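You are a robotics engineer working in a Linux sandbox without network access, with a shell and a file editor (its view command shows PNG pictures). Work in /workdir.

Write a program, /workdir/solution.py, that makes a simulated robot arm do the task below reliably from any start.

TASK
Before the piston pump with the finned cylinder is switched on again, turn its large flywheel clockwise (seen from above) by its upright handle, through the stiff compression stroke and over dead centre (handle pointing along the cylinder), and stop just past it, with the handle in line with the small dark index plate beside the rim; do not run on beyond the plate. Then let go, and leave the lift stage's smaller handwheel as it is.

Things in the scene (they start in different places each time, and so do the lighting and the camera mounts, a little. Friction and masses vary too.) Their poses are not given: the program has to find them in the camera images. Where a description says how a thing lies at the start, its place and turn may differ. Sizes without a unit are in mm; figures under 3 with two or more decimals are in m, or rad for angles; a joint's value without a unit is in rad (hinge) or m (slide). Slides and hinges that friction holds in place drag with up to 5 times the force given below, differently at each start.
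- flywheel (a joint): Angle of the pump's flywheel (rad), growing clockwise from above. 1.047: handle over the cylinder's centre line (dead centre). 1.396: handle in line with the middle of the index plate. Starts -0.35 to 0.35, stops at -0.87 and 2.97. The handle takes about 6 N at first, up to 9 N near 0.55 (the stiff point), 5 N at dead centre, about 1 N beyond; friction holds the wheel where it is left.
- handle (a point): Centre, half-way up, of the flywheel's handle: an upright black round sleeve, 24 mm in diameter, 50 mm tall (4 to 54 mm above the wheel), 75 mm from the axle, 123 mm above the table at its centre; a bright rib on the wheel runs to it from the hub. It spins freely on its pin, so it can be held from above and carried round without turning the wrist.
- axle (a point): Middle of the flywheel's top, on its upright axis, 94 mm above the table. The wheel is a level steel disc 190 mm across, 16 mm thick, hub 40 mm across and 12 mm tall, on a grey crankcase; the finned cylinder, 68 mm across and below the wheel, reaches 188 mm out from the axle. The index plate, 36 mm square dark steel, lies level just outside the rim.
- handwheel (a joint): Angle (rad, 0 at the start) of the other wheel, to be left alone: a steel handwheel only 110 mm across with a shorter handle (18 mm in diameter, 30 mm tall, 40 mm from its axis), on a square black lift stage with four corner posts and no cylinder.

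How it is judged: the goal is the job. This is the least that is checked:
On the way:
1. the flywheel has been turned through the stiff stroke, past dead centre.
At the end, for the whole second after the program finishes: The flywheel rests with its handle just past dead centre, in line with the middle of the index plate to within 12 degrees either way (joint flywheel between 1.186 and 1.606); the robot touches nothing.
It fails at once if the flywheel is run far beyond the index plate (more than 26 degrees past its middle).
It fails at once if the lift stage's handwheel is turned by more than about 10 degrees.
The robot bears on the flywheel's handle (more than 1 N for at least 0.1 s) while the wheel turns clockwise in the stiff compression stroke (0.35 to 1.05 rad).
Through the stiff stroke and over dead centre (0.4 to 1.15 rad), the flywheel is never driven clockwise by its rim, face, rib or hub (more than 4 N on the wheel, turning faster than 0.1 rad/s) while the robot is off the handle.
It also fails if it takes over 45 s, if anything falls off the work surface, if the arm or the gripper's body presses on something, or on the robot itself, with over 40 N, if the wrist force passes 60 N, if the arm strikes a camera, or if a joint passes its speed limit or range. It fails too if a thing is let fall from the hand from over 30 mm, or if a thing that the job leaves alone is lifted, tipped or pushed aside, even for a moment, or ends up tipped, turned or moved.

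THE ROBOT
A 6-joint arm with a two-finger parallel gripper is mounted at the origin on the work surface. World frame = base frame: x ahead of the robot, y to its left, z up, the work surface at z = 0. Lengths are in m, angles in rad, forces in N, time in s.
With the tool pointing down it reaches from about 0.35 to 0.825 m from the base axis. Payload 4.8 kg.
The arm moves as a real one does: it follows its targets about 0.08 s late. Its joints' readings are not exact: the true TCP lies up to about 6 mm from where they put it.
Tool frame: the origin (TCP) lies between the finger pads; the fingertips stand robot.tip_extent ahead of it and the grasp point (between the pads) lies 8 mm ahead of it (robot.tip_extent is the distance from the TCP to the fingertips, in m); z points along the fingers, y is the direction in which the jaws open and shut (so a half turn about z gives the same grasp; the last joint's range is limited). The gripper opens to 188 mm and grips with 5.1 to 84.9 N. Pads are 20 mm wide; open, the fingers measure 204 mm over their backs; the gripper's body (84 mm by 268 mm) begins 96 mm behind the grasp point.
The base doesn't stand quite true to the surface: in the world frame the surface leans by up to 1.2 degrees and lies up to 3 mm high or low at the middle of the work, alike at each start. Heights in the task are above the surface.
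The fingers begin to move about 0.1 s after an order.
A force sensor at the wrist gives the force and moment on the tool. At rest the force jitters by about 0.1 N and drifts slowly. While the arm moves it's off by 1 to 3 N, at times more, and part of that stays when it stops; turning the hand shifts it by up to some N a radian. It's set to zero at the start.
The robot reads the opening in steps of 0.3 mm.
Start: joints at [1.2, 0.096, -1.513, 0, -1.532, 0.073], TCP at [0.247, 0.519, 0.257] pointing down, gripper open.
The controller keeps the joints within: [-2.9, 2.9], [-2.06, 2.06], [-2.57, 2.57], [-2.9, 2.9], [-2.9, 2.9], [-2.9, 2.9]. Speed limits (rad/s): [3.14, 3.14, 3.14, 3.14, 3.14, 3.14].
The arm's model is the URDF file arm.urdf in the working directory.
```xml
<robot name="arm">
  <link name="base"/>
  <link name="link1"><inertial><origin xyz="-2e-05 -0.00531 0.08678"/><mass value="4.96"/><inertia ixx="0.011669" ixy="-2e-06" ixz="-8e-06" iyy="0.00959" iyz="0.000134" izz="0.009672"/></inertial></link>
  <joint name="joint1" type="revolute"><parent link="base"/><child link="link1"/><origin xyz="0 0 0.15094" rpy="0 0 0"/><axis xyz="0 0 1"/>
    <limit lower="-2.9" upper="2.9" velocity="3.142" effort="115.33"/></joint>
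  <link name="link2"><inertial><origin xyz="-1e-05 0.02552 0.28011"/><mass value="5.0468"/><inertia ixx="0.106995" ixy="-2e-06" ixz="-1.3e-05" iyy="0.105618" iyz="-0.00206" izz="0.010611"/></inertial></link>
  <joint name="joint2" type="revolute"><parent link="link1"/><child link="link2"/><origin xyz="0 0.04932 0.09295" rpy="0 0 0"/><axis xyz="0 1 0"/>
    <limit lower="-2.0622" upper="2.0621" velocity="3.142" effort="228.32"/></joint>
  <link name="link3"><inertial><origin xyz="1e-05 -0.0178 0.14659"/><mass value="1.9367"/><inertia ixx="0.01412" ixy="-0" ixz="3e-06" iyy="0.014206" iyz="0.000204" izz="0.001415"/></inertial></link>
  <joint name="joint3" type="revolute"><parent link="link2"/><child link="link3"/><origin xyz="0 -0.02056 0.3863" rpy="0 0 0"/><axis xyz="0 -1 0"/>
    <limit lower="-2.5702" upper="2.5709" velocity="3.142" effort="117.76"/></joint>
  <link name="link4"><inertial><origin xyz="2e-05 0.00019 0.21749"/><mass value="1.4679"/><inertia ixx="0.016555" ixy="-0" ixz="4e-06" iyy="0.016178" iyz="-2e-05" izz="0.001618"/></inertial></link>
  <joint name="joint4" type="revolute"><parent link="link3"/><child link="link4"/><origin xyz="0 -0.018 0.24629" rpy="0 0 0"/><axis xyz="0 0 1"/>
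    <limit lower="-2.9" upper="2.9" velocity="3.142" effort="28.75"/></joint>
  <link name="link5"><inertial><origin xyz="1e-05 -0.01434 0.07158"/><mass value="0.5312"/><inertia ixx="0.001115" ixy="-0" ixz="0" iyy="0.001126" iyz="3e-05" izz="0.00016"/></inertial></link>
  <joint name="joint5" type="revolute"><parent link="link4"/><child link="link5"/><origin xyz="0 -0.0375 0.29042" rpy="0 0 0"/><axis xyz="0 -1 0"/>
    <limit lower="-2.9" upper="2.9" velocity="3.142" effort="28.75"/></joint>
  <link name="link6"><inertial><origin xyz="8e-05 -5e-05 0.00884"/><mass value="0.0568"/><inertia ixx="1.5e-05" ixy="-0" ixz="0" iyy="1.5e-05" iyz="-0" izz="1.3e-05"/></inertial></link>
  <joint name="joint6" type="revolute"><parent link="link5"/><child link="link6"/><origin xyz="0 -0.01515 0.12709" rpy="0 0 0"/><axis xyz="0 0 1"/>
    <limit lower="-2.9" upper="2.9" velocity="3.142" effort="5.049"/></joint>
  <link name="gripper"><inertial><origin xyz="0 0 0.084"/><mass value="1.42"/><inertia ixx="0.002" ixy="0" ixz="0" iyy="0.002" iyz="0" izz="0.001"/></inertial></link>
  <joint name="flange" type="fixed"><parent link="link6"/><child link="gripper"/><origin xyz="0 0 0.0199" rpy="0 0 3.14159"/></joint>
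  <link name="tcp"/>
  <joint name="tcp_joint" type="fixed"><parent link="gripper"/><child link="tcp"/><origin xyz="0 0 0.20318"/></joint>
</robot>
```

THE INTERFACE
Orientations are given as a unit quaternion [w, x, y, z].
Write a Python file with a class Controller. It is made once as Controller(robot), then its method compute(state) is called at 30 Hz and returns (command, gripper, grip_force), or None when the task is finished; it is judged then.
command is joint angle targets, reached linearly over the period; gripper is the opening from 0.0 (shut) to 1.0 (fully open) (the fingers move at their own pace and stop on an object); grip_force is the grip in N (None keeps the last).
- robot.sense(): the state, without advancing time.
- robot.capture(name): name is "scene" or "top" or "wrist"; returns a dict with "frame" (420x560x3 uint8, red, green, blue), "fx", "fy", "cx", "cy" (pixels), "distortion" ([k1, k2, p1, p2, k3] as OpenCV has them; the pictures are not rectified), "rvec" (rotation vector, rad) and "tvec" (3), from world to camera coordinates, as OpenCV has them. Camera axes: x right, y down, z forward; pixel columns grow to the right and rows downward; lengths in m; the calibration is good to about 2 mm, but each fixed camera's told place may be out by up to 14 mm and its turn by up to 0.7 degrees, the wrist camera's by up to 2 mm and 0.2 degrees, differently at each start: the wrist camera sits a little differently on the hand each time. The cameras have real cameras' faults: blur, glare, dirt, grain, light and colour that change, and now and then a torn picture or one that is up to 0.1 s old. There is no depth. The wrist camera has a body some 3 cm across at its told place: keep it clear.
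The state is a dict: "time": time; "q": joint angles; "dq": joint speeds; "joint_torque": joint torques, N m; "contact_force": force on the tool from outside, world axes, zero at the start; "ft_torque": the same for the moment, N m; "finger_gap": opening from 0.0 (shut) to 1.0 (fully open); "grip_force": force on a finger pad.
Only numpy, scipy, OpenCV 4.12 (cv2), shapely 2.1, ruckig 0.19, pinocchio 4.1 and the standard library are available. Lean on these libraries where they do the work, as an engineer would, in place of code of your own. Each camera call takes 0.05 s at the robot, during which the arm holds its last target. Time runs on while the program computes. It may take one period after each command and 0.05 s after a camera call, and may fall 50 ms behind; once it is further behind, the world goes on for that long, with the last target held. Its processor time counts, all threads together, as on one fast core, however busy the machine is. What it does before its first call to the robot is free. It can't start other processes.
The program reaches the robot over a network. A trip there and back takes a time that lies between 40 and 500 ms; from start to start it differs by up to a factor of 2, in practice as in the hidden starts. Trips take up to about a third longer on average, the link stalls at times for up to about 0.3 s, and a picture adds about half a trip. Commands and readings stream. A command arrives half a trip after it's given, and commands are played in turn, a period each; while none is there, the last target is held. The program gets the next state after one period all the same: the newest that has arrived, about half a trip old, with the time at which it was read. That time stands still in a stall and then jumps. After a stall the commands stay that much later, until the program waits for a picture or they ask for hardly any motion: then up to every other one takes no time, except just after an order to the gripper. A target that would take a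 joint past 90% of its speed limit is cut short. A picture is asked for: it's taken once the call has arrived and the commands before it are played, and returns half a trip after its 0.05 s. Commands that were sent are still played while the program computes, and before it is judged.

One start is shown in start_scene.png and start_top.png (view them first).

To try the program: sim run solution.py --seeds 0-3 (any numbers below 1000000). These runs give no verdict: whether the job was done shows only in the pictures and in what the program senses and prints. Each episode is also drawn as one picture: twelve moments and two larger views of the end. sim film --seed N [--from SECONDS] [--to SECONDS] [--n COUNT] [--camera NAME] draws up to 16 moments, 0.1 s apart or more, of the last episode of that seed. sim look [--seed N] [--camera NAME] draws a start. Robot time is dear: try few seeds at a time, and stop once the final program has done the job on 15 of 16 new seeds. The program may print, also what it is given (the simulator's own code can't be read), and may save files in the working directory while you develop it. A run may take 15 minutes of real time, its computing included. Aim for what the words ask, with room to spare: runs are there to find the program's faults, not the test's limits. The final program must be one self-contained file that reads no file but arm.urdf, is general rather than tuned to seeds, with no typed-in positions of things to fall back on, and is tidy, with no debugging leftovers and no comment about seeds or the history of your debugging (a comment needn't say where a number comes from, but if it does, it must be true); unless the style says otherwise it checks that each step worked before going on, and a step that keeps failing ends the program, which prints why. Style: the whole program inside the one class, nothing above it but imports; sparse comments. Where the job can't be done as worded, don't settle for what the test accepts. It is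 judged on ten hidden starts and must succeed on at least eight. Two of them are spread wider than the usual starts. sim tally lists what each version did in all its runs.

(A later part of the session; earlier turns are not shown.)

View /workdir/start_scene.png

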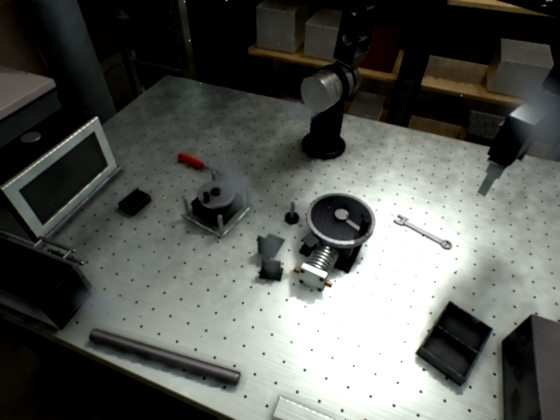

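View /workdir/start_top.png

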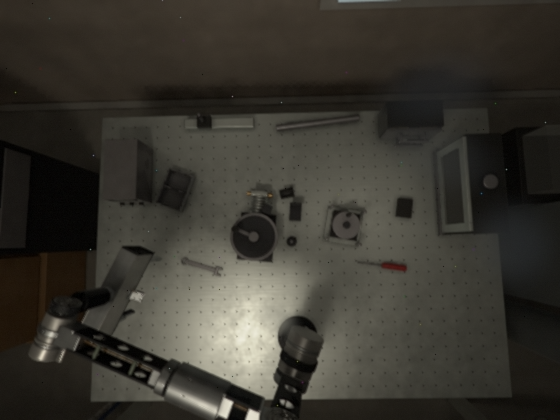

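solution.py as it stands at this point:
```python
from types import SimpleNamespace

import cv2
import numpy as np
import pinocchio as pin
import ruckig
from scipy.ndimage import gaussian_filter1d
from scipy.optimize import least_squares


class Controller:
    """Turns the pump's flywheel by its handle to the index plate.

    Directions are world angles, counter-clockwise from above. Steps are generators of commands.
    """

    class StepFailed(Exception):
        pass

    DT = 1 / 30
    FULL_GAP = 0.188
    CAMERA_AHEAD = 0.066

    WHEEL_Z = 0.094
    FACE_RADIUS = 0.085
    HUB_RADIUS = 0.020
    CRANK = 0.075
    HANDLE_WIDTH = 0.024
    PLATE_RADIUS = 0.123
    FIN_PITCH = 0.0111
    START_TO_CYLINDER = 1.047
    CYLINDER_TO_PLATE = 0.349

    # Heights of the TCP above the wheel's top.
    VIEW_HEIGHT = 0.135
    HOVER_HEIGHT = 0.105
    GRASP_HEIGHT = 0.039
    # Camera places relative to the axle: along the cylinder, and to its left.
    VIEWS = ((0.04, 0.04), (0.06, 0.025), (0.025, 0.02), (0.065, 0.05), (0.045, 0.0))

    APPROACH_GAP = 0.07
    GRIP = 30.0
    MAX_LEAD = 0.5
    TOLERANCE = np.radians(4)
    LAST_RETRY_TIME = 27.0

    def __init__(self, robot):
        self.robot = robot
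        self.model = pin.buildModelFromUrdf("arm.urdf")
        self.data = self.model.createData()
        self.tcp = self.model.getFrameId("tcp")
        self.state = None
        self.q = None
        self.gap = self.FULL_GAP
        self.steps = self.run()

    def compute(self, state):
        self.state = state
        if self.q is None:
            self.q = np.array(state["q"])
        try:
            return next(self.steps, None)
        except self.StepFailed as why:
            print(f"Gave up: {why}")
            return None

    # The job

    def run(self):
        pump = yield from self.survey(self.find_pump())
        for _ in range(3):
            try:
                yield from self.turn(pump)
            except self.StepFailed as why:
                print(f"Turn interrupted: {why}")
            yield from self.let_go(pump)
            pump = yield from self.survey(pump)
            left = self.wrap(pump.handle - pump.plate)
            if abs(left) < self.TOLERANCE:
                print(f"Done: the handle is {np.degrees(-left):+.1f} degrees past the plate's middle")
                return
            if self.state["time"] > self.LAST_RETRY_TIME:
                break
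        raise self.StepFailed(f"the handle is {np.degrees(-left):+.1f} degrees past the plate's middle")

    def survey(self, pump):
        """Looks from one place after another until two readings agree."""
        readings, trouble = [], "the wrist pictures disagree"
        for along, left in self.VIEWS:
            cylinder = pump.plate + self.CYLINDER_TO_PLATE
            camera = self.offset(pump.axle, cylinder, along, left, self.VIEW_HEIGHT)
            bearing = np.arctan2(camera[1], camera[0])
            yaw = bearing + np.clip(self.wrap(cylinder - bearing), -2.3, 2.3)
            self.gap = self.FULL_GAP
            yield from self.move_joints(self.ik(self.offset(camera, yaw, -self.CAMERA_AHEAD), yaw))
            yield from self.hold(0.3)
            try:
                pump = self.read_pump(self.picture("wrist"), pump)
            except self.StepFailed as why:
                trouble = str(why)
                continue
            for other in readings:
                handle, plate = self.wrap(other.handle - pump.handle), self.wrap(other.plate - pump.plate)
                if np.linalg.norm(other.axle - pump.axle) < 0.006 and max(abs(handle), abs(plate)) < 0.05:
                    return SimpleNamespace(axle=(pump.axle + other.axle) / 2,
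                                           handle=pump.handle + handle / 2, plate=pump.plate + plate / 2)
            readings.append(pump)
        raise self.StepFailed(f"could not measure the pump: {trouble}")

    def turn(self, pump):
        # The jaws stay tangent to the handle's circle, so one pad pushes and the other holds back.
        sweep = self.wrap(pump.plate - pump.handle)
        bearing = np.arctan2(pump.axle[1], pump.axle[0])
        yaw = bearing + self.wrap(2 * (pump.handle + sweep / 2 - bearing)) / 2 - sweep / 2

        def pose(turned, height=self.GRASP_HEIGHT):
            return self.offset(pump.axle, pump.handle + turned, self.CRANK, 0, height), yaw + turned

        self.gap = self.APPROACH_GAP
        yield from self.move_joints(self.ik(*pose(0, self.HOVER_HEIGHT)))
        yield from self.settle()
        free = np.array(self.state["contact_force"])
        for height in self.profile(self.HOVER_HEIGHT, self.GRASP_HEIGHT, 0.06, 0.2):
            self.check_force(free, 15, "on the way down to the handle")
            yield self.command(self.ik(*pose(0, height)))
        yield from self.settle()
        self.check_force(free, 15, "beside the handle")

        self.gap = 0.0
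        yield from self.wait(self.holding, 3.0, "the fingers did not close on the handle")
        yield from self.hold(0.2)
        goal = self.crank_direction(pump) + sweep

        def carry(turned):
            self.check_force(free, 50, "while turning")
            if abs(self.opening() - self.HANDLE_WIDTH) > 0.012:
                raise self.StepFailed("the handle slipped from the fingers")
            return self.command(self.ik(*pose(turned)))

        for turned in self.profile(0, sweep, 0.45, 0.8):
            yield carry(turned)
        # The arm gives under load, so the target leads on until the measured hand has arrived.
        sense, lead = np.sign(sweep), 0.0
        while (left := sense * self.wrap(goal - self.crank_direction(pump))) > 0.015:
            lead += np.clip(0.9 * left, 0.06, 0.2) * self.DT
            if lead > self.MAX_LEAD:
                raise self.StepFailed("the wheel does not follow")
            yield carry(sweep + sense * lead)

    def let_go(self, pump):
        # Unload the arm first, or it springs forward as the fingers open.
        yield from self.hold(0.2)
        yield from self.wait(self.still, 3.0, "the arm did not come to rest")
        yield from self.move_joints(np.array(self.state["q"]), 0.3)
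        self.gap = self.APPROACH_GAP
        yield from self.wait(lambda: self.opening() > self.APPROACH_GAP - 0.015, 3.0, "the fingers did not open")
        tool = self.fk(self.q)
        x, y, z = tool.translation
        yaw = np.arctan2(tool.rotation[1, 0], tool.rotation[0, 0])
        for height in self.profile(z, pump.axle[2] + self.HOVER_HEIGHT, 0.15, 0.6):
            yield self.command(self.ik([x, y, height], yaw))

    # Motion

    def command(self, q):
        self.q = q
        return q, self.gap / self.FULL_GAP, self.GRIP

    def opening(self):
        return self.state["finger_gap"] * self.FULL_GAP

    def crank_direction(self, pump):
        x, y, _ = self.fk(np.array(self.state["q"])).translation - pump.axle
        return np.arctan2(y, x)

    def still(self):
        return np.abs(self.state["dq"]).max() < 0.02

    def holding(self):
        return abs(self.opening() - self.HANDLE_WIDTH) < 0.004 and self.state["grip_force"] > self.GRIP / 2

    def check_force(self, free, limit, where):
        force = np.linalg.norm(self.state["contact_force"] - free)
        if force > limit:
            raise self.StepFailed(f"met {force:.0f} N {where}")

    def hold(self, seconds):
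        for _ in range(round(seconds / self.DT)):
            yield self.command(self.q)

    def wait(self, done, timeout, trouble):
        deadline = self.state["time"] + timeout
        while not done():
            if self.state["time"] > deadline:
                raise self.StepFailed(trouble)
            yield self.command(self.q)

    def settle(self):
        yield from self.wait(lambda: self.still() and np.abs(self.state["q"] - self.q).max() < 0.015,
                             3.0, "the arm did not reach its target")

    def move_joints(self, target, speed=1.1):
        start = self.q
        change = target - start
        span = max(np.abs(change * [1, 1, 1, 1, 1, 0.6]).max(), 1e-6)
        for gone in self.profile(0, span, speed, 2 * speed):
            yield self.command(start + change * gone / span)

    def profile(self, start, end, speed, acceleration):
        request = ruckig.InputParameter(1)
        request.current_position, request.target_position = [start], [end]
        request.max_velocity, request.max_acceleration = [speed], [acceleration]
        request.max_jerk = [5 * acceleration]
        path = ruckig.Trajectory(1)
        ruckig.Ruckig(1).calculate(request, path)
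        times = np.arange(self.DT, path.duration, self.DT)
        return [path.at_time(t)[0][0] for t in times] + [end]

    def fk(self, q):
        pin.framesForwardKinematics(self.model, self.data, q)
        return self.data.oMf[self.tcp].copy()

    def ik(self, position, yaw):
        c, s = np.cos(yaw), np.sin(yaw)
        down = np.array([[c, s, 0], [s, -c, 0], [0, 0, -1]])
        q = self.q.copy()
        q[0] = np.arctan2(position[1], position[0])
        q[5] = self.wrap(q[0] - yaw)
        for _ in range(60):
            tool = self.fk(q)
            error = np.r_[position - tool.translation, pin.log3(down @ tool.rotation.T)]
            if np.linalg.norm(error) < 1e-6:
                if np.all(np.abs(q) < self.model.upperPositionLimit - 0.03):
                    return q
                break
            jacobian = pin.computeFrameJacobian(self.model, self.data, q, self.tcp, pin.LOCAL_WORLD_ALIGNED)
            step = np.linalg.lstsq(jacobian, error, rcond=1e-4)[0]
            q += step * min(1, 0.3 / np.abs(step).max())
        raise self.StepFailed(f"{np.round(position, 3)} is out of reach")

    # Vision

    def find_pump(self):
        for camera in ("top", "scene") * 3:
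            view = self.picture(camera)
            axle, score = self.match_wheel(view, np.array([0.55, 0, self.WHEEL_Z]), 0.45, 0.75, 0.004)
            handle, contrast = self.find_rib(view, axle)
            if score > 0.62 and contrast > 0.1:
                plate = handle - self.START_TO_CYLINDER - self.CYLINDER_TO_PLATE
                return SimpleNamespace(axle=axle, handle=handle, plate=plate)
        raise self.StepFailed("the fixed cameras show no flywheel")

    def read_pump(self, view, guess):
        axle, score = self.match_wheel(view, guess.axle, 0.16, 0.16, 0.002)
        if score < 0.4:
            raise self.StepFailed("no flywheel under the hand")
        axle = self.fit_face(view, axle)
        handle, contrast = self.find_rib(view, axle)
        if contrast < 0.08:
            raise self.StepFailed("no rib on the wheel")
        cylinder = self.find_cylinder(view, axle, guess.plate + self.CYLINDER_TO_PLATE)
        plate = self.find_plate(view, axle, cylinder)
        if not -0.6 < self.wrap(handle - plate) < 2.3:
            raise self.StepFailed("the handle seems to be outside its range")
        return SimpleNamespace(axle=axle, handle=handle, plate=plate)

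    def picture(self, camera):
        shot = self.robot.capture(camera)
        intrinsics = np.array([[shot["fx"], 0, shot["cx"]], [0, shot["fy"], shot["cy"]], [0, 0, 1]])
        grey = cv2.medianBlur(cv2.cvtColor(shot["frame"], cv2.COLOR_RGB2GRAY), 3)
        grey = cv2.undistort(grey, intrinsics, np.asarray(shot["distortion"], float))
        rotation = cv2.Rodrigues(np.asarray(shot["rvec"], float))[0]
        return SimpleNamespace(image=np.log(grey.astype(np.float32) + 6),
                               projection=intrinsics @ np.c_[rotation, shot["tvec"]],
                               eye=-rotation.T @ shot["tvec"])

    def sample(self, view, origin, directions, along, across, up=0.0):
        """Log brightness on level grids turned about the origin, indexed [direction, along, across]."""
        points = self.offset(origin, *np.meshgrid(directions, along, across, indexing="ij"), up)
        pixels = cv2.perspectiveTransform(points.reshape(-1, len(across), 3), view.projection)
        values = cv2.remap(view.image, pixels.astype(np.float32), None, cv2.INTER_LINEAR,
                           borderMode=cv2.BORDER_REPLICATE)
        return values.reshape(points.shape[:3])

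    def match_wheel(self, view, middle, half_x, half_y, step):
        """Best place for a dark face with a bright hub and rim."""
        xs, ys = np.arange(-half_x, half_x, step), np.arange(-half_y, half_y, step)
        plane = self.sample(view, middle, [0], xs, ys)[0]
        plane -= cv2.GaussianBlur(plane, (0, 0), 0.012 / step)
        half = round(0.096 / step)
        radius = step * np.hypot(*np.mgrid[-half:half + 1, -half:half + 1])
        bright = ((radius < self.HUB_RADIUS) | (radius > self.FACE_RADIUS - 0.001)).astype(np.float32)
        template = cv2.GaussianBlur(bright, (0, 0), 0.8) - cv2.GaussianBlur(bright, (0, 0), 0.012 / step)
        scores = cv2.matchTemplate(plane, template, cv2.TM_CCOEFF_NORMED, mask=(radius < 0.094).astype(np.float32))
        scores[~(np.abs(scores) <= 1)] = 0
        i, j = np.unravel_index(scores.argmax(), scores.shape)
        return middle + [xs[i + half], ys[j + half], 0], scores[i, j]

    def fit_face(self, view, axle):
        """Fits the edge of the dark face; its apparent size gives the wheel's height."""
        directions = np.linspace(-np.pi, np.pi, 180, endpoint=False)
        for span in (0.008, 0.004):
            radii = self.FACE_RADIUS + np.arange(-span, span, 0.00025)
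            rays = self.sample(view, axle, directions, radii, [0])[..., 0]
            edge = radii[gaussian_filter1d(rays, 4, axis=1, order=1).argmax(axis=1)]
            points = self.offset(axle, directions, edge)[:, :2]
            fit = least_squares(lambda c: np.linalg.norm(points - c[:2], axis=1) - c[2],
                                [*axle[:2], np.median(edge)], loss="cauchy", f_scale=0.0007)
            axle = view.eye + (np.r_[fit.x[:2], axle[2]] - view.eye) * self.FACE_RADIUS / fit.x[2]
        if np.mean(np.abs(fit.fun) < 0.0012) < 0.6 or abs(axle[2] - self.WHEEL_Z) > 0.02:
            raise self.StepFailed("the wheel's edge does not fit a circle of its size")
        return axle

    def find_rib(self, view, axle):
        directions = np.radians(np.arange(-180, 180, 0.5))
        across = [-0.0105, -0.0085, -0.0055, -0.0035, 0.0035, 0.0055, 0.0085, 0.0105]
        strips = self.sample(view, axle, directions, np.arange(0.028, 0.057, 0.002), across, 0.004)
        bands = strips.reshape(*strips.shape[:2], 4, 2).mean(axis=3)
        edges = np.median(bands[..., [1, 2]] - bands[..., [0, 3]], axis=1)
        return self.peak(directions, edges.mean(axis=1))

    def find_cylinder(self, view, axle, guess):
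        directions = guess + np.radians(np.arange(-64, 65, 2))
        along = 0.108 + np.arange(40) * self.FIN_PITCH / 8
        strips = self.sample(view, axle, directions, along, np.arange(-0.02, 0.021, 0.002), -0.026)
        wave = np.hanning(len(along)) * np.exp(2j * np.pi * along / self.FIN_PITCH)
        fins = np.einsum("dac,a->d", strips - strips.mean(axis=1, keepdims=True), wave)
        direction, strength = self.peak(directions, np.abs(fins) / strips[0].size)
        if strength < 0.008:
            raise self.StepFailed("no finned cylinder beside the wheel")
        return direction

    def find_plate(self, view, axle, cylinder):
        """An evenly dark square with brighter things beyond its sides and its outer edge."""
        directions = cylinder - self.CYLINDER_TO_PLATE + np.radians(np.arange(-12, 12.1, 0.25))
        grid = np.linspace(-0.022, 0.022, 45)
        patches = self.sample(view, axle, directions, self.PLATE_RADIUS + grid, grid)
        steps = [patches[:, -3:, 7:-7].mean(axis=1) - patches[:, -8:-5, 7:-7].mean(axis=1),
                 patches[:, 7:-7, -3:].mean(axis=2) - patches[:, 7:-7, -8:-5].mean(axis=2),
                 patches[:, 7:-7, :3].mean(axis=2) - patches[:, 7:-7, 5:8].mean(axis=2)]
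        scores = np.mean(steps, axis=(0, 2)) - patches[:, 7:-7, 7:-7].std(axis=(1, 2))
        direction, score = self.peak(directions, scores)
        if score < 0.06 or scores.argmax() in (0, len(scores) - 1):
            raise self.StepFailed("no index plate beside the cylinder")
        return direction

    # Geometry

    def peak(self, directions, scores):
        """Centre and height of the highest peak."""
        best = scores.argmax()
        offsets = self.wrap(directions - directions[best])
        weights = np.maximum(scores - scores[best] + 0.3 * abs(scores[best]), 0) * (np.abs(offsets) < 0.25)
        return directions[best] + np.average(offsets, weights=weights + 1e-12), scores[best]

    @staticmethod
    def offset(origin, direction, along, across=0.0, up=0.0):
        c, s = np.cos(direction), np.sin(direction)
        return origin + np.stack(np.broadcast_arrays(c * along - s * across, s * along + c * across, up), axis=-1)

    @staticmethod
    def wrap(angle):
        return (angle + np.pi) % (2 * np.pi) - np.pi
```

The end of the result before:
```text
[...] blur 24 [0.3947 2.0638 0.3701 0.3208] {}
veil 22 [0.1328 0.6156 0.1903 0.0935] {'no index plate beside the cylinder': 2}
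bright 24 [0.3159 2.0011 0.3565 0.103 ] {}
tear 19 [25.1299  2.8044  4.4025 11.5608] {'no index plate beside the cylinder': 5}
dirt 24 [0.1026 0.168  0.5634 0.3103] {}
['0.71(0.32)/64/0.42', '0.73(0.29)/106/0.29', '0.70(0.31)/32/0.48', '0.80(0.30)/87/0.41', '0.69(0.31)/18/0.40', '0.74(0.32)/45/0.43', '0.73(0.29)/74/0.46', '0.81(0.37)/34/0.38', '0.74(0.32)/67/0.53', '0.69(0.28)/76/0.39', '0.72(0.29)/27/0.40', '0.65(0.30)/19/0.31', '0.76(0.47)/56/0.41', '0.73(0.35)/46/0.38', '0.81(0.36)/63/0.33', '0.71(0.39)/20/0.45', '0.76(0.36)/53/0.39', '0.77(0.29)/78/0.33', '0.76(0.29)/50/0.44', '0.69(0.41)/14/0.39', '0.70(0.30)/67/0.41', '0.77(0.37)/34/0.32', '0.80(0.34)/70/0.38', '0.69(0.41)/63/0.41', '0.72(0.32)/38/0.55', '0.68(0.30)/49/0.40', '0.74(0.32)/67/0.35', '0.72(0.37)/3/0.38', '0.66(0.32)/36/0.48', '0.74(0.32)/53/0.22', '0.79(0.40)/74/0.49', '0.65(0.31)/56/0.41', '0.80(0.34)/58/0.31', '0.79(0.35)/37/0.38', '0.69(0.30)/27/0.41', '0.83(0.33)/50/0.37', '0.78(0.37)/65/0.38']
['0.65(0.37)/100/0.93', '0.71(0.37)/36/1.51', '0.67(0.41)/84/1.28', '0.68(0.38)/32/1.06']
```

```bash
cd /workdir; sed -i 's/if score > 0.62 and/if score > 0.55 and/' solution.py
for e in 0.14:8 -0.14:25; do cat solution.py dev/tail.py > dev/logged.py; cat >> dev/logged.py <<E
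    def turn(s, p):
        s.reads.append(vars(p))
        if len(s.reads)==1: p=SimpleNamespace(axle=p.axle,handle=p.handle,plate=p.plate+${e%:*})
        return _Base.turn(s,p)
E
sim run dev/logged.py --seeds ${e#*:}-${e#*:}; done
```

```text
seed 8: ran (27.77 s)
  peaks (forces smoothed over 0.04 s; joint_speed as a share of its limit): {'wrist_N': 18.91, 'joint_speed': 0.51}
  printed:
      read t=1.7 [0.4266 0.2033 0.0907] handle 70.2 plate -10.9 joint -0.019
      read t=2.7 [0.4261 0.203  0.0904] handle 69.9 plate -11.0 joint -0.016
      read t=15.1 [0.4267 0.2032 0.0909] handle -3.9 plate -11.0 joint 1.272
      read t=16.1 [0.4262 0.2031 0.0904] handle -4.0 plate -11.0 joint 1.274
      read t=25.2 [0.4267 0.2032 0.0907] handle -10.9 plate -10.9 joint 1.395
      read t=26.1 [0.4262 0.2031 0.0904] handle -11.0 plate -11.0 joint 1.397
    Done: the handle is -0.0 degrees past the plate's middle
seed 8 drawn, picture: /workdir/pics/film_13_8.png
1 run
seed 25: ran (28.12 s)
  peaks (forces smoothed over 0.04 s; joint_speed as a share of its limit): {'wrist_N': 27.14, 'joint_speed': 0.56}
  printed:
      read t=1.9 [0.6436 0.1282 0.0928] handle 47.3 plate -43.2 joint -0.184
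      read t=3.0 [0.643  0.1282 0.0922] handle 46.9 plate -43.2 joint -0.178
      read t=15.8 [0.6437 0.1281 0.0927] handle -50.4 plate -43.3 joint 1.521
      read t=16.7 [0.6431 0.1283 0.0922] handle -50.4 plate -43.3 joint 1.521
      read t=25.7 [0.6436 0.1281 0.0926] handle -43.8 plate -43.3 joint 1.405
      read t=26.7 [0.6431 0.1282 0.0922] handle -43.7 plate -43.3 joint 1.404
    Done: the handle is +0.5 degrees past the plate's middle
seed 25 drawn, picture: /workdir/pics/film_14_25.png
1 run
```

```bash
cd /workdir; cat solution.py; sim run solution.py --seeds 1000-1007
```

```text
from types import SimpleNamespace

import cv2
import numpy as np
import pinocchio as pin
import ruckig
from scipy.ndimage import gaussian_filter1d
from scipy.optimize import least_squares


class Controller:
    """Turns the pump's flywheel by its handle to the index plate.

    Directions are world angles, counter-clockwise from above. Steps are generators of commands.
    """

    class StepFailed(Exception):
        pass

    DT = 1 / 30
    FULL_GAP = 0.188
    CAMERA_AHEAD = 0.066

    WHEEL_Z = 0.094
    FACE_RADIUS = 0.085
    HUB_RADIUS = 0.020
    CRANK = 0.075
    HANDLE_WIDTH = 0.024
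    PLATE_RADIUS = 0.123
    FIN_PITCH = 0.0111
    START_TO_CYLINDER = 1.047
    CYLINDER_TO_PLATE = 0.349

    # Heights of the TCP above the wheel's top.
    VIEW_HEIGHT = 0.135
    HOVER_HEIGHT = 0.105
    GRASP_HEIGHT = 0.039
    # Camera places relative to the axle: along the cylinder, and to its left.
    VIEWS = ((0.04, 0.04), (0.06, 0.025), (0.025, 0.02), (0.065, 0.05), (0.045, 0.0))

    APPROACH_GAP = 0.07
    GRIP = 30.0
    MAX_LEAD = 0.5
    TOLERANCE = np.radians(4)
    LAST_RETRY_TIME = 27.0

    def __init__(self, robot):
        self.robot = robot
        self.model = pin.buildModelFromUrdf("arm.urdf")
        self.data = self.model.createData()
        self.tcp = self.model.getFrameId("tcp")
        self.state = None
        self.q = None
        self.gap = self.FULL_GAP
        self.steps = self.run()

    def compute(self, state):
        self.state = state
        if self.q is None:
            self.q = np.array(state["q"])
        try:
            return next(self.steps, None)
        except self.StepFailed as why:
            print(f"Gave up: {why}")
            return None

    # The job

    def run(self):
        pump = yield from self.survey(self.find_pump())
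        for _ in range(3):
            try:
                yield from self.turn(pump)
            except self.StepFailed as why:
                print(f"Turn interrupted: {why}")
            yield from self.let_go(pump)
            pump = yield from self.survey(pump)
            left = self.wrap(pump.handle - pump.plate)
            if abs(left) < self.TOLERANCE:
                print(f"Done: the handle is {np.degrees(-left):+.1f} degrees past the plate's middle")
                return
            if self.state["time"] > self.LAST_RETRY_TIME:
                break
        raise self.StepFailed(f"the handle is {np.degrees(-left):+.1f} degrees past the plate's middle")

    def survey(self, pump):
        """Looks from one place after another until two readings agree."""
        readings, trouble = [], "the wrist pictures disagree"
        for along, left in self.VIEWS:
            cylinder = pump.plate + self.CYLINDER_TO_PLATE
            camera = self.offset(pump.axle, cylinder, along, left, self.VIEW_HEIGHT)
            bearing = np.arctan2(camera[1], camera[0])
            yaw = bearing + np.clip(self.wrap(cylinder - bearing), -2.3, 2.3)
            self.gap = self.FULL_GAP
            yield from self.move_joints(self.ik(self.offset(camera, yaw, -self.CAMERA_AHEAD), yaw))
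            yield from self.hold(0.3)
            try:
                pump = self.read_pump(self.picture("wrist"), pump)
            except self.StepFailed as why:
                trouble = str(why)
                continue
            for other in readings:
                handle, plate = self.wrap(other.handle - pump.handle), self.wrap(other.plate - pump.plate)
                if np.linalg.norm(other.axle - pump.axle) < 0.006 and max(abs(handle), abs(plate)) < 0.05:
                    return SimpleNamespace(axle=(pump.axle + other.axle) / 2,
                                           handle=pump.handle + handle / 2, plate=pump.plate + plate / 2)
            readings.append(pump)
        raise self.StepFailed(f"could not measure the pump: {trouble}")

    def turn(self, pump):
        # The jaws stay tangent to the handle's circle, so one pad pushes and the other holds back.
        sweep = self.wrap(pump.plate - pump.handle)
        bearing = np.arctan2(pump.axle[1], pump.axle[0])
        yaw = bearing + self.wrap(2 * (pump.handle + sweep / 2 - bearing)) / 2 - sweep / 2

        def pose(turned, height=self.GRASP_HEIGHT):
            return self.offset(pump.axle, pump.handle + turned, self.CRANK, 0, height), yaw + turned

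        self.gap = self.APPROACH_GAP
        yield from self.move_joints(self.ik(*pose(0, self.HOVER_HEIGHT)))
        yield from self.settle()
        free = np.array(self.state["contact_force"])
        for height in self.profile(self.HOVER_HEIGHT, self.GRASP_HEIGHT, 0.06, 0.2):
            self.check_force(free, 15, "on the way down to the handle")
            yield self.command(self.ik(*pose(0, height)))
        yield from self.settle()
        self.check_force(free, 15, "beside the handle")

        self.gap = 0.0
        yield from self.wait(self.holding, 3.0, "the fingers did not close on the handle")
        yield from self.hold(0.2)
        goal = self.crank_direction(pump) + sweep

        def carry(turned):
            self.check_force(free, 50, "while turning")
            if abs(self.opening() - self.HANDLE_WIDTH) > 0.012:
                raise self.StepFailed("the handle slipped from the fingers")
            return self.command(self.ik(*pose(turned)))

        for turned in self.profile(0, sweep, 0.45, 0.8):
            yield carry(turned)
        # The arm gives under load, so the target leads on until the measured hand has arrived.
        sense, lead = np.sign(sweep), 0.0
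        while (left := sense * self.wrap(goal - self.crank_direction(pump))) > 0.015:
            lead += np.clip(0.9 * left, 0.06, 0.2) * self.DT
            if lead > self.MAX_LEAD:
                raise self.StepFailed("the wheel does not follow")
            yield carry(sweep + sense * lead)

    def let_go(self, pump):
        # Unload the arm first, or it springs forward as the fingers open.
        yield from self.hold(0.2)
        yield from self.wait(self.still, 3.0, "the arm did not come to rest")
        yield from self.move_joints(np.array(self.state["q"]), 0.3)
        self.gap = self.APPROACH_GAP
        yield from self.wait(lambda: self.opening() > self.APPROACH_GAP - 0.015, 3.0, "the fingers did not open")
        tool = self.fk(self.q)
        x, y, z = tool.translation
        yaw = np.arctan2(tool.rotation[1, 0], tool.rotation[0, 0])
        for height in self.profile(z, pump.axle[2] + self.HOVER_HEIGHT, 0.15, 0.6):
            yield self.command(self.ik([x, y, height], yaw))

    # Motion

    def command(self, q):
        self.q = q
        return q, self.gap / self.FULL_GAP, self.GRIP

    def opening(self):
        return self.state["finger_gap"] * self.FULL_GAP

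    def crank_direction(self, pump):
        x, y, _ = self.fk(np.array(self.state["q"])).translation - pump.axle
        return np.arctan2(y, x)

    def still(self):
        return np.abs(self.state["dq"]).max() < 0.02

    def holding(self):
        return abs(self.opening() - self.HANDLE_WIDTH) < 0.004 and self.state["grip_force"] > self.GRIP / 2

    def check_force(self, free, limit, where):
        force = np.linalg.norm(self.state["contact_force"] - free)
        if force > limit:
            raise self.StepFailed(f"met {force:.0f} N {where}")

    def hold(self, seconds):
        for _ in range(round(seconds / self.DT)):
            yield self.command(self.q)

    def wait(self, done, timeout, trouble):
        deadline = self.state["time"] + timeout
        while not done():
            if self.state["time"] > deadline:
                raise self.StepFailed(trouble)
            yield self.command(self.q)

    def settle(self):
        yield from self.wait(lambda: self.still() and np.abs(self.state["q"] - self.q).max() < 0.015,
                             3.0, "the arm did not reach its target")

    def move_joints(self, target, speed=1.1):
        start = self.q
        change = target - start
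        span = max(np.abs(change * [1, 1, 1, 1, 1, 0.6]).max(), 1e-6)
        for gone in self.profile(0, span, speed, 2 * speed):
            yield self.command(start + change * gone / span)

    def profile(self, start, end, speed, acceleration):
        request = ruckig.InputParameter(1)
        request.current_position, request.target_position = [start], [end]
        request.max_velocity, request.max_acceleration = [speed], [acceleration]
        request.max_jerk = [5 * acceleration]
        path = ruckig.Trajectory(1)
        ruckig.Ruckig(1).calculate(request, path)
        times = np.arange(self.DT, path.duration, self.DT)
        return [path.at_time(t)[0][0] for t in times] + [end]

    def fk(self, q):
        pin.framesForwardKinematics(self.model, self.data, q)
        return self.data.oMf[self.tcp].copy()

    def ik(self, position, yaw):
        c, s = np.cos(yaw), np.sin(yaw)
        down = np.array([[c, s, 0], [s, -c, 0], [0, 0, -1]])
        q = self.q.copy()
        q[0] = np.arctan2(position[1], position[0])
        q[5] = self.wrap(q[0] - yaw)
        for _ in range(60):
            tool = self.fk(q)
            error = np.r_[position - tool.translation, pin.log3(down @ tool.rotation.T)]
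            if np.linalg.norm(error) < 1e-6:
                if np.all(np.abs(q) < self.model.upperPositionLimit - 0.03):
                    return q
                break
            jacobian = pin.computeFrameJacobian(self.model, self.data, q, self.tcp, pin.LOCAL_WORLD_ALIGNED)
            step = np.linalg.lstsq(jacobian, error, rcond=1e-4)[0]
            q += step * min(1, 0.3 / np.abs(step).max())
        raise self.StepFailed(f"{np.round(position, 3)} is out of reach")

    # Vision

    def find_pump(self):
        for camera in ("top", "scene") * 3:
            view = self.picture(camera)
            axle, score = self.match_wheel(view, np.array([0.55, 0, self.WHEEL_Z]), 0.45, 0.75, 0.004)
            handle, contrast = self.find_rib(view, axle)
            if score > 0.55 and contrast > 0.1:
                plate = handle - self.START_TO_CYLINDER - self.CYLINDER_TO_PLATE
                return SimpleNamespace(axle=axle, handle=handle, plate=plate)
        raise self.StepFailed("the fixed cameras show no flywheel")

    def read_pump(self, view, guess):
        axle, score = self.match_wheel(view, guess.axle, 0.16, 0.16, 0.002)
        if score < 0.4:
            raise self.StepFailed("no flywheel under the hand")
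        axle = self.fit_face(view, axle)
        handle, contrast = self.find_rib(view, axle)
        if contrast < 0.08:
            raise self.StepFailed("no rib on the wheel")
        cylinder = self.find_cylinder(view, axle, guess.plate + self.CYLINDER_TO_PLATE)
        plate = self.find_plate(view, axle, cylinder)
        if not -0.6 < self.wrap(handle - plate) < 2.3:
            raise self.StepFailed("the handle seems to be outside its range")
        return SimpleNamespace(axle=axle, handle=handle, plate=plate)

    def picture(self, camera):
        shot = self.robot.capture(camera)
        intrinsics = np.array([[shot["fx"], 0, shot["cx"]], [0, shot["fy"], shot["cy"]], [0, 0, 1]])
        grey = cv2.medianBlur(cv2.cvtColor(shot["frame"], cv2.COLOR_RGB2GRAY), 3)
        grey = cv2.undistort(grey, intrinsics, np.asarray(shot["distortion"], float))
        rotation = cv2.Rodrigues(np.asarray(shot["rvec"], float))[0]
        return SimpleNamespace(image=np.log(grey.astype(np.float32) + 6),
                               projection=intrinsics @ np.c_[rotation, shot["tvec"]],
                               eye=-rotation.T @ shot["tvec"])

    def sample(self, view, origin, directions, along, across, up=0.0):
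        """Log brightness on level grids turned about the origin, indexed [direction, along, across]."""
        points = self.offset(origin, *np.meshgrid(directions, along, across, indexing="ij"), up)
        pixels = cv2.perspectiveTransform(points.reshape(-1, len(across), 3), view.projection)
        values = cv2.remap(view.image, pixels.astype(np.float32), None, cv2.INTER_LINEAR,
                           borderMode=cv2.BORDER_REPLICATE)
        return values.reshape(points.shape[:3])

    def match_wheel(self, view, middle, half_x, half_y, step):
        """Best place for a dark face with a bright hub and rim."""
        xs, ys = np.arange(-half_x, half_x, step), np.arange(-half_y, half_y, step)
        plane = self.sample(view, middle, [0], xs, ys)[0]
        plane -= cv2.GaussianBlur(plane, (0, 0), 0.012 / step)
        half = round(0.096 / step)
        radius = step * np.hypot(*np.mgrid[-half:half + 1, -half:half + 1])
        bright = ((radius < self.HUB_RADIUS) | (radius > self.FACE_RADIUS - 0.001)).astype(np.float32)
        template = cv2.GaussianBlur(bright, (0, 0), 0.8) - cv2.GaussianBlur(bright, (0, 0), 0.012 / step)
        scores = cv2.matchTemplate(plane, template, cv2.TM_CCOEFF_NORMED, mask=(radius < 0.094).astype(np.float32))
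        scores[~(np.abs(scores) <= 1)] = 0
        i, j = np.unravel_index(scores.argmax(), scores.shape)
        return middle + [xs[i + half], ys[j + half], 0], scores[i, j]

    def fit_face(self, view, axle):
        """Fits the edge of the dark face; its apparent size gives the wheel's height."""
        directions = np.linspace(-np.pi, np.pi, 180, endpoint=False)
        for span in (0.008, 0.004):
            radii = self.FACE_RADIUS + np.arange(-span, span, 0.00025)
            rays = self.sample(view, axle, directions, radii, [0])[..., 0]
            edge = radii[gaussian_filter1d(rays, 4, axis=1, order=1).argmax(axis=1)]
            points = self.offset(axle, directions, edge)[:, :2]
            fit = least_squares(lambda c: np.linalg.norm(points - c[:2], axis=1) - c[2],
                                [*axle[:2], np.median(edge)], loss="cauchy", f_scale=0.0007)
            axle = view.eye + (np.r_[fit.x[:2], axle[2]] - view.eye) * self.FACE_RADIUS / fit.x[2]
        if np.mean(np.abs(fit.fun) < 0.0012) < 0.6 or abs(axle[2] - self.WHEEL_Z) > 0.02:
            raise self.StepFailed("the wheel's edge does not fit a circle of its size")
        return axle

    def find_rib(self, view, axle):
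        directions = np.radians(np.arange(-180, 180, 0.5))
        across = [-0.0105, -0.0085, -0.0055, -0.0035, 0.0035, 0.0055, 0.0085, 0.0105]
        strips = self.sample(view, axle, directions, np.arange(0.028, 0.057, 0.002), across, 0.004)
        bands = strips.reshape(*strips.shape[:2], 4, 2).mean(axis=3)
        edges = np.median(bands[..., [1, 2]] - bands[..., [0, 3]], axis=1)
        return self.peak(directions, edges.mean(axis=1))

    def find_cylinder(self, view, axle, guess):
        directions = guess + np.radians(np.arange(-64, 65, 2))
        along = 0.108 + np.arange(40) * self.FIN_PITCH / 8
        strips = self.sample(view, axle, directions, along, np.arange(-0.02, 0.021, 0.002), -0.026)
        wave = np.hanning(len(along)) * np.exp(2j * np.pi * along / self.FIN_PITCH)
        fins = np.einsum("dac,a->d", strips - strips.mean(axis=1, keepdims=True), wave)
        direction, strength = self.peak(directions, np.abs(fins) / strips[0].size)
        if strength < 0.008:
            raise self.StepFailed("no finned cylinder beside the wheel")
        return direction

    def find_plate(self, view, axle, cylinder):
        """An evenly dark square with brighter things beyond its sides and its outer edge."""
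        directions = cylinder - self.CYLINDER_TO_PLATE + np.radians(np.arange(-12, 12.1, 0.25))
        grid = np.linspace(-0.022, 0.022, 45)
        patches = self.sample(view, axle, directions, self.PLATE_RADIUS + grid, grid)
        steps = [patches[:, -3:, 7:-7].mean(axis=1) - patches[:, -8:-5, 7:-7].mean(axis=1),
                 patches[:, 7:-7, -3:].mean(axis=2) - patches[:, 7:-7, -8:-5].mean(axis=2),
                 patches[:, 7:-7, :3].mean(axis=2) - patches[:, 7:-7, 5:8].mean(axis=2)]
        scores = np.mean(steps, axis=(0, 2)) - patches[:, 7:-7, 7:-7].std(axis=(1, 2))
        direction, score = self.peak(directions, scores)
        if score < 0.06 or scores.argmax() in (0, len(scores) - 1):
            raise self.StepFailed("no index plate beside the cylinder")
        return direction

    # Geometry

    def peak(self, directions, scores):
        """Centre and height of the highest peak."""
        best = scores.argmax()
        offsets = self.wrap(directions - directions[best])
        weights = np.maximum(scores - scores[best] + 0.3 * abs(scores[best]), 0) * (np.abs(offsets) < 0.25)
        return directions[best] + np.average(offsets, weights=weights + 1e-12), scores[best]

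    @staticmethod
    def offset(origin, direction, along, across=0.0, up=0.0):
        c, s = np.cos(direction), np.sin(direction)
        return origin + np.stack(np.broadcast_arrays(c * along - s * across, s * along + c * across, up), axis=-1)

    @staticmethod
    def wrap(angle):
        return (angle + np.pi) % (2 * np.pi) - np.pi
seed 1000: ran (18.17 s)
  peaks (forces smoothed over 0.04 s; joint_speed as a share of its limit): {'wrist_N': 22.92, 'joint_speed': 0.43}
  printed:
    Done: the handle is -0.0 degrees past the plate's middle
seed 1001: ran (19.12 s)
  peaks (forces smoothed over 0.04 s; joint_speed as a share of its limit): {'wrist_N': 25.57, 'joint_speed': 0.56}
  printed:
    Done: the handle is +2.1 degrees past the plate's middle
seed 1002: ran (18.56 s)
  peaks (forces smoothed over 0.04 s; joint_speed as a share of its limit): {'wrist_N': 20.71, 'joint_speed': 0.52}
  printed:
    Done: the handle is +0.0 degrees past the plate's middle
seed 1003: ran (17.97 s)
  peaks (forces smoothed over 0.04 s; joint_speed as a share of its limit): {'wrist_N': 26.41, 'joint_speed': 0.46}
  printed:
    Done: the handle is +0.1 degrees past the plate's middle
seed 1004: ran (16.85 s)
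  peaks (forces smoothed over 0.04 s; joint_speed as a share of its limit): {'wrist_N': 16.33, 'joint_speed': 0.45}
  printed:
    Done: the handle is +1.3 degrees past the plate's middle
seed 1005: ran (17.99 s)
  peaks (forces smoothed over 0.04 s; joint_speed as a share of its limit): {'wrist_N': 24.76, 'joint_speed': 0.54}
  printed:
    Done: the handle is -2.1 degrees past the plate's middle
seed 1006: ran (18.74 s)
  peaks (forces smoothed over 0.04 s; joint_speed as a share of its limit): {'wrist_N': 20.99, 'joint_speed': 0.51}
  printed:
    Done: the handle is -1.1 degrees past the plate's middle
seed 1007: ran (18.92 s)
  peaks (forces smoothed over 0.04 s; joint_speed as a share of its limit): {'wrist_N': 20.2, 'joint_speed': 0.58}
  printed:
    Done: the handle is -2.2 degrees past the plate's middle
seed 1000 drawn, picture: /workdir/pics/film_22_1000.png
seed 1001 drawn, picture: /workdir/pics/film_22_1001.png
seed 1002 drawn, picture: /workdir/pics/film_22_1002.png
seed 1003 drawn, picture: /workdir/pics/film_22_1003.png
seed 1004 drawn, picture: /workdir/pics/film_22_1004.png
seed 1005 drawn, picture: /workdir/pics/film_22_1005.png
seed 1006 drawn, picture: /workdir/pics/film_22_1006.png
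seed 1007 drawn, picture: /workdir/pics/film_22_1007.png
8 run
```

```bash
cd /workdir; sim run solution.py --seeds 1008-1015; python3 -c "
import cv2,glob,numpy as np
I=[cv2.imread(glob.glob(f'pics/film_*_{s}.png')[0]) for s in range(1000,1016)]
W=[(255*(i[690:990,110:510]/255)**.7).astype('u1') for i in I]
cv2.imwrite('/tmp/z.png',np.vstack([np.hstack(W[k:k+4]) for k in range(0,16,4)]))"; sim tally
```

View /tmp/z.png

```text
seed 1008: ran (18.32 s)
  peaks (forces smoothed over 0.04 s; joint_speed as a share of its limit): {'wrist_N': 27.05, 'joint_speed': 0.52}
  printed:
    Done: the handle is -0.1 degrees past the plate's middle
seed 1009: ran (18.41 s)
  peaks (forces smoothed over 0.04 s; joint_speed as a share of its limit): {'wrist_N': 21.73, 'joint_speed': 0.57}
  printed:
    Done: the handle is +0.4 degrees past the plate's middle
seed 1010: ran (17.86 s)
  peaks (forces smoothed over 0.04 s; joint_speed as a share of its limit): {'wrist_N': 21.51, 'joint_speed': 0.47}
  printed:
    Done: the handle is +0.4 degrees past the plate's middle
seed 1011: ran (18.76 s)
  peaks (forces smoothed over 0.04 s; joint_speed as a share of its limit): {'wrist_N': 25.16, 'joint_speed': 0.49}
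  printed:
    Done: the handle is +0.4 degrees past the plate's middle
seed 1012: ran (17.78 s)
  peaks (forces smoothed over 0.04 s; joint_speed as a share of its limit): {'wrist_N': 27.46, 'joint_speed': 0.46}
  printed:
    Done: the handle is +0.5 degrees past the plate's middle
seed 1013: ran (17.84 s)
  peaks (forces smoothed over 0.04 s; joint_speed as a share of its limit): {'wrist_N': 24.14, 'joint_speed': 0.48}
  printed:
    Done: the handle is -0.7 degrees past the plate's middle
seed 1014: ran (18.33 s)
  peaks (forces smoothed over 0.04 s; joint_speed as a share of its limit): {'wrist_N': 26.35, 'joint_speed': 0.48}
  printed:
    Done: the handle is +0.3 degrees past the plate's middle
seed 1015: ran (18.93 s)
  peaks (forces smoothed over 0.04 s; joint_speed as a share of its limit): {'wrist_N': 27.38, 'joint_speed': 0.53}
  printed:
    Done: the handle is +2.0 degrees past the plate's middle
seed 1008 drawn, picture: /workdir/pics/film_30_1008.png
seed 1009 drawn, picture: /workdir/pics/film_30_1009.png
seed 1010 drawn, picture: /workdir/pics/film_30_1010.png
seed 1011 drawn, picture: /workdir/pics/film_30_1011.png
seed 1012 drawn, picture: /workdir/pics/film_30_1012.png
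seed 1013 drawn, picture: /workdir/pics/film_30_1013.png
seed 1014 drawn, picture: /workdir/pics/film_30_1014.png
seed 1015 drawn, picture: /workdir/pics/film_30_1015.png
8 run
version 1, dev/grab.py: 1 runs, on seeds 0; peak wrist force 0 N, highest fall 0 mm, largest shift of a thing to be left alone 0 mm
version 2, dev/survey.py: 3 runs, on seeds 1-3; peak wrist force 7 N, highest fall 0 mm, largest shift of a thing to be left alone 0 mm
version 3, dev/logged.py: 2 runs, on seeds 1-2; peak wrist force 23 N, highest fall 0 mm, largest shift of a thing to be left alone 0 mm
version 4, dev/logged.py: 6 runs, on seeds 2-3,6,19,21,27; peak wrist force 26 N, highest fall 0 mm, largest shift of a thing to be left alone 0 mm
version 5, dev/logged.py: 1 runs, on seeds 8; peak wrist force 19 N, highest fall 0 mm, largest shift of a thing to be left alone 0 mm
version 6, dev/logged.py: 1 runs, on seeds 25; peak wrist force 27 N, highest fall 0 mm, largest shift of a thing to be left alone 0 mm
version 7, solution.py as it stands: 16 runs, on seeds 1000-1015; peak wrist force 28 N, highest fall 0 mm, largest shift of a thing to be left alone 0 mm
```

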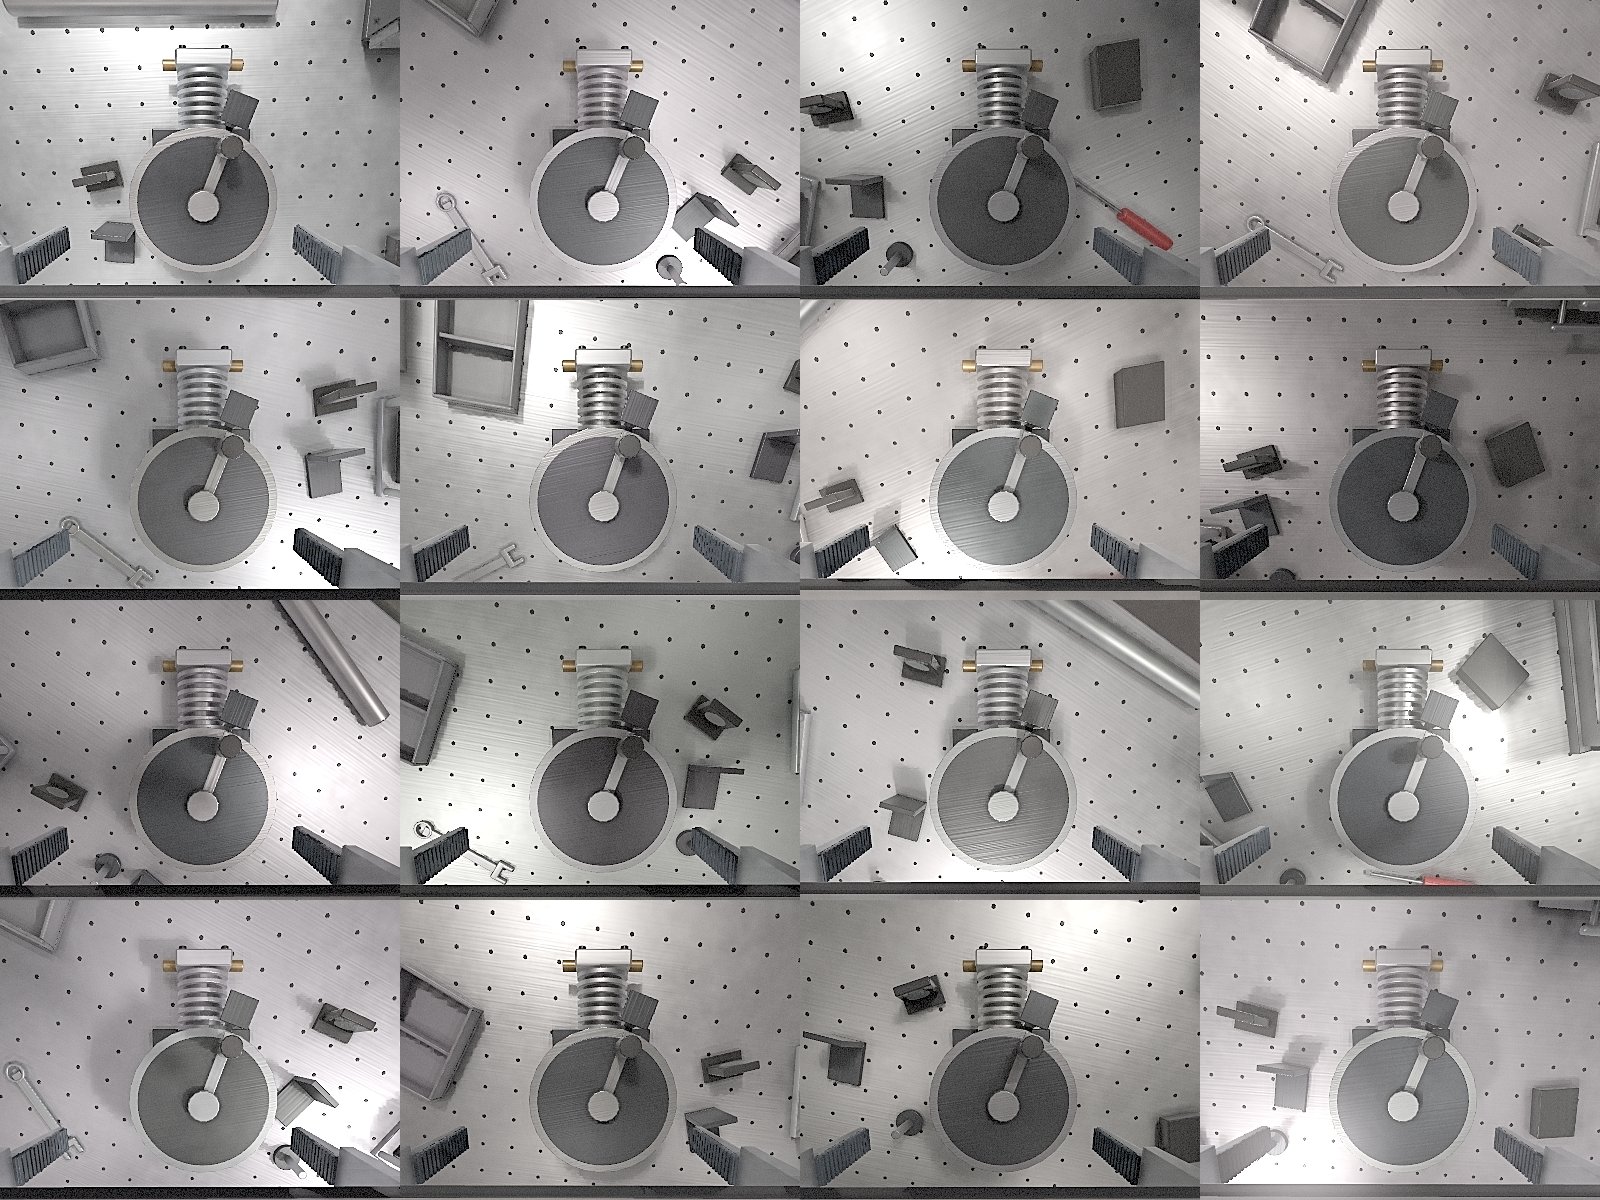

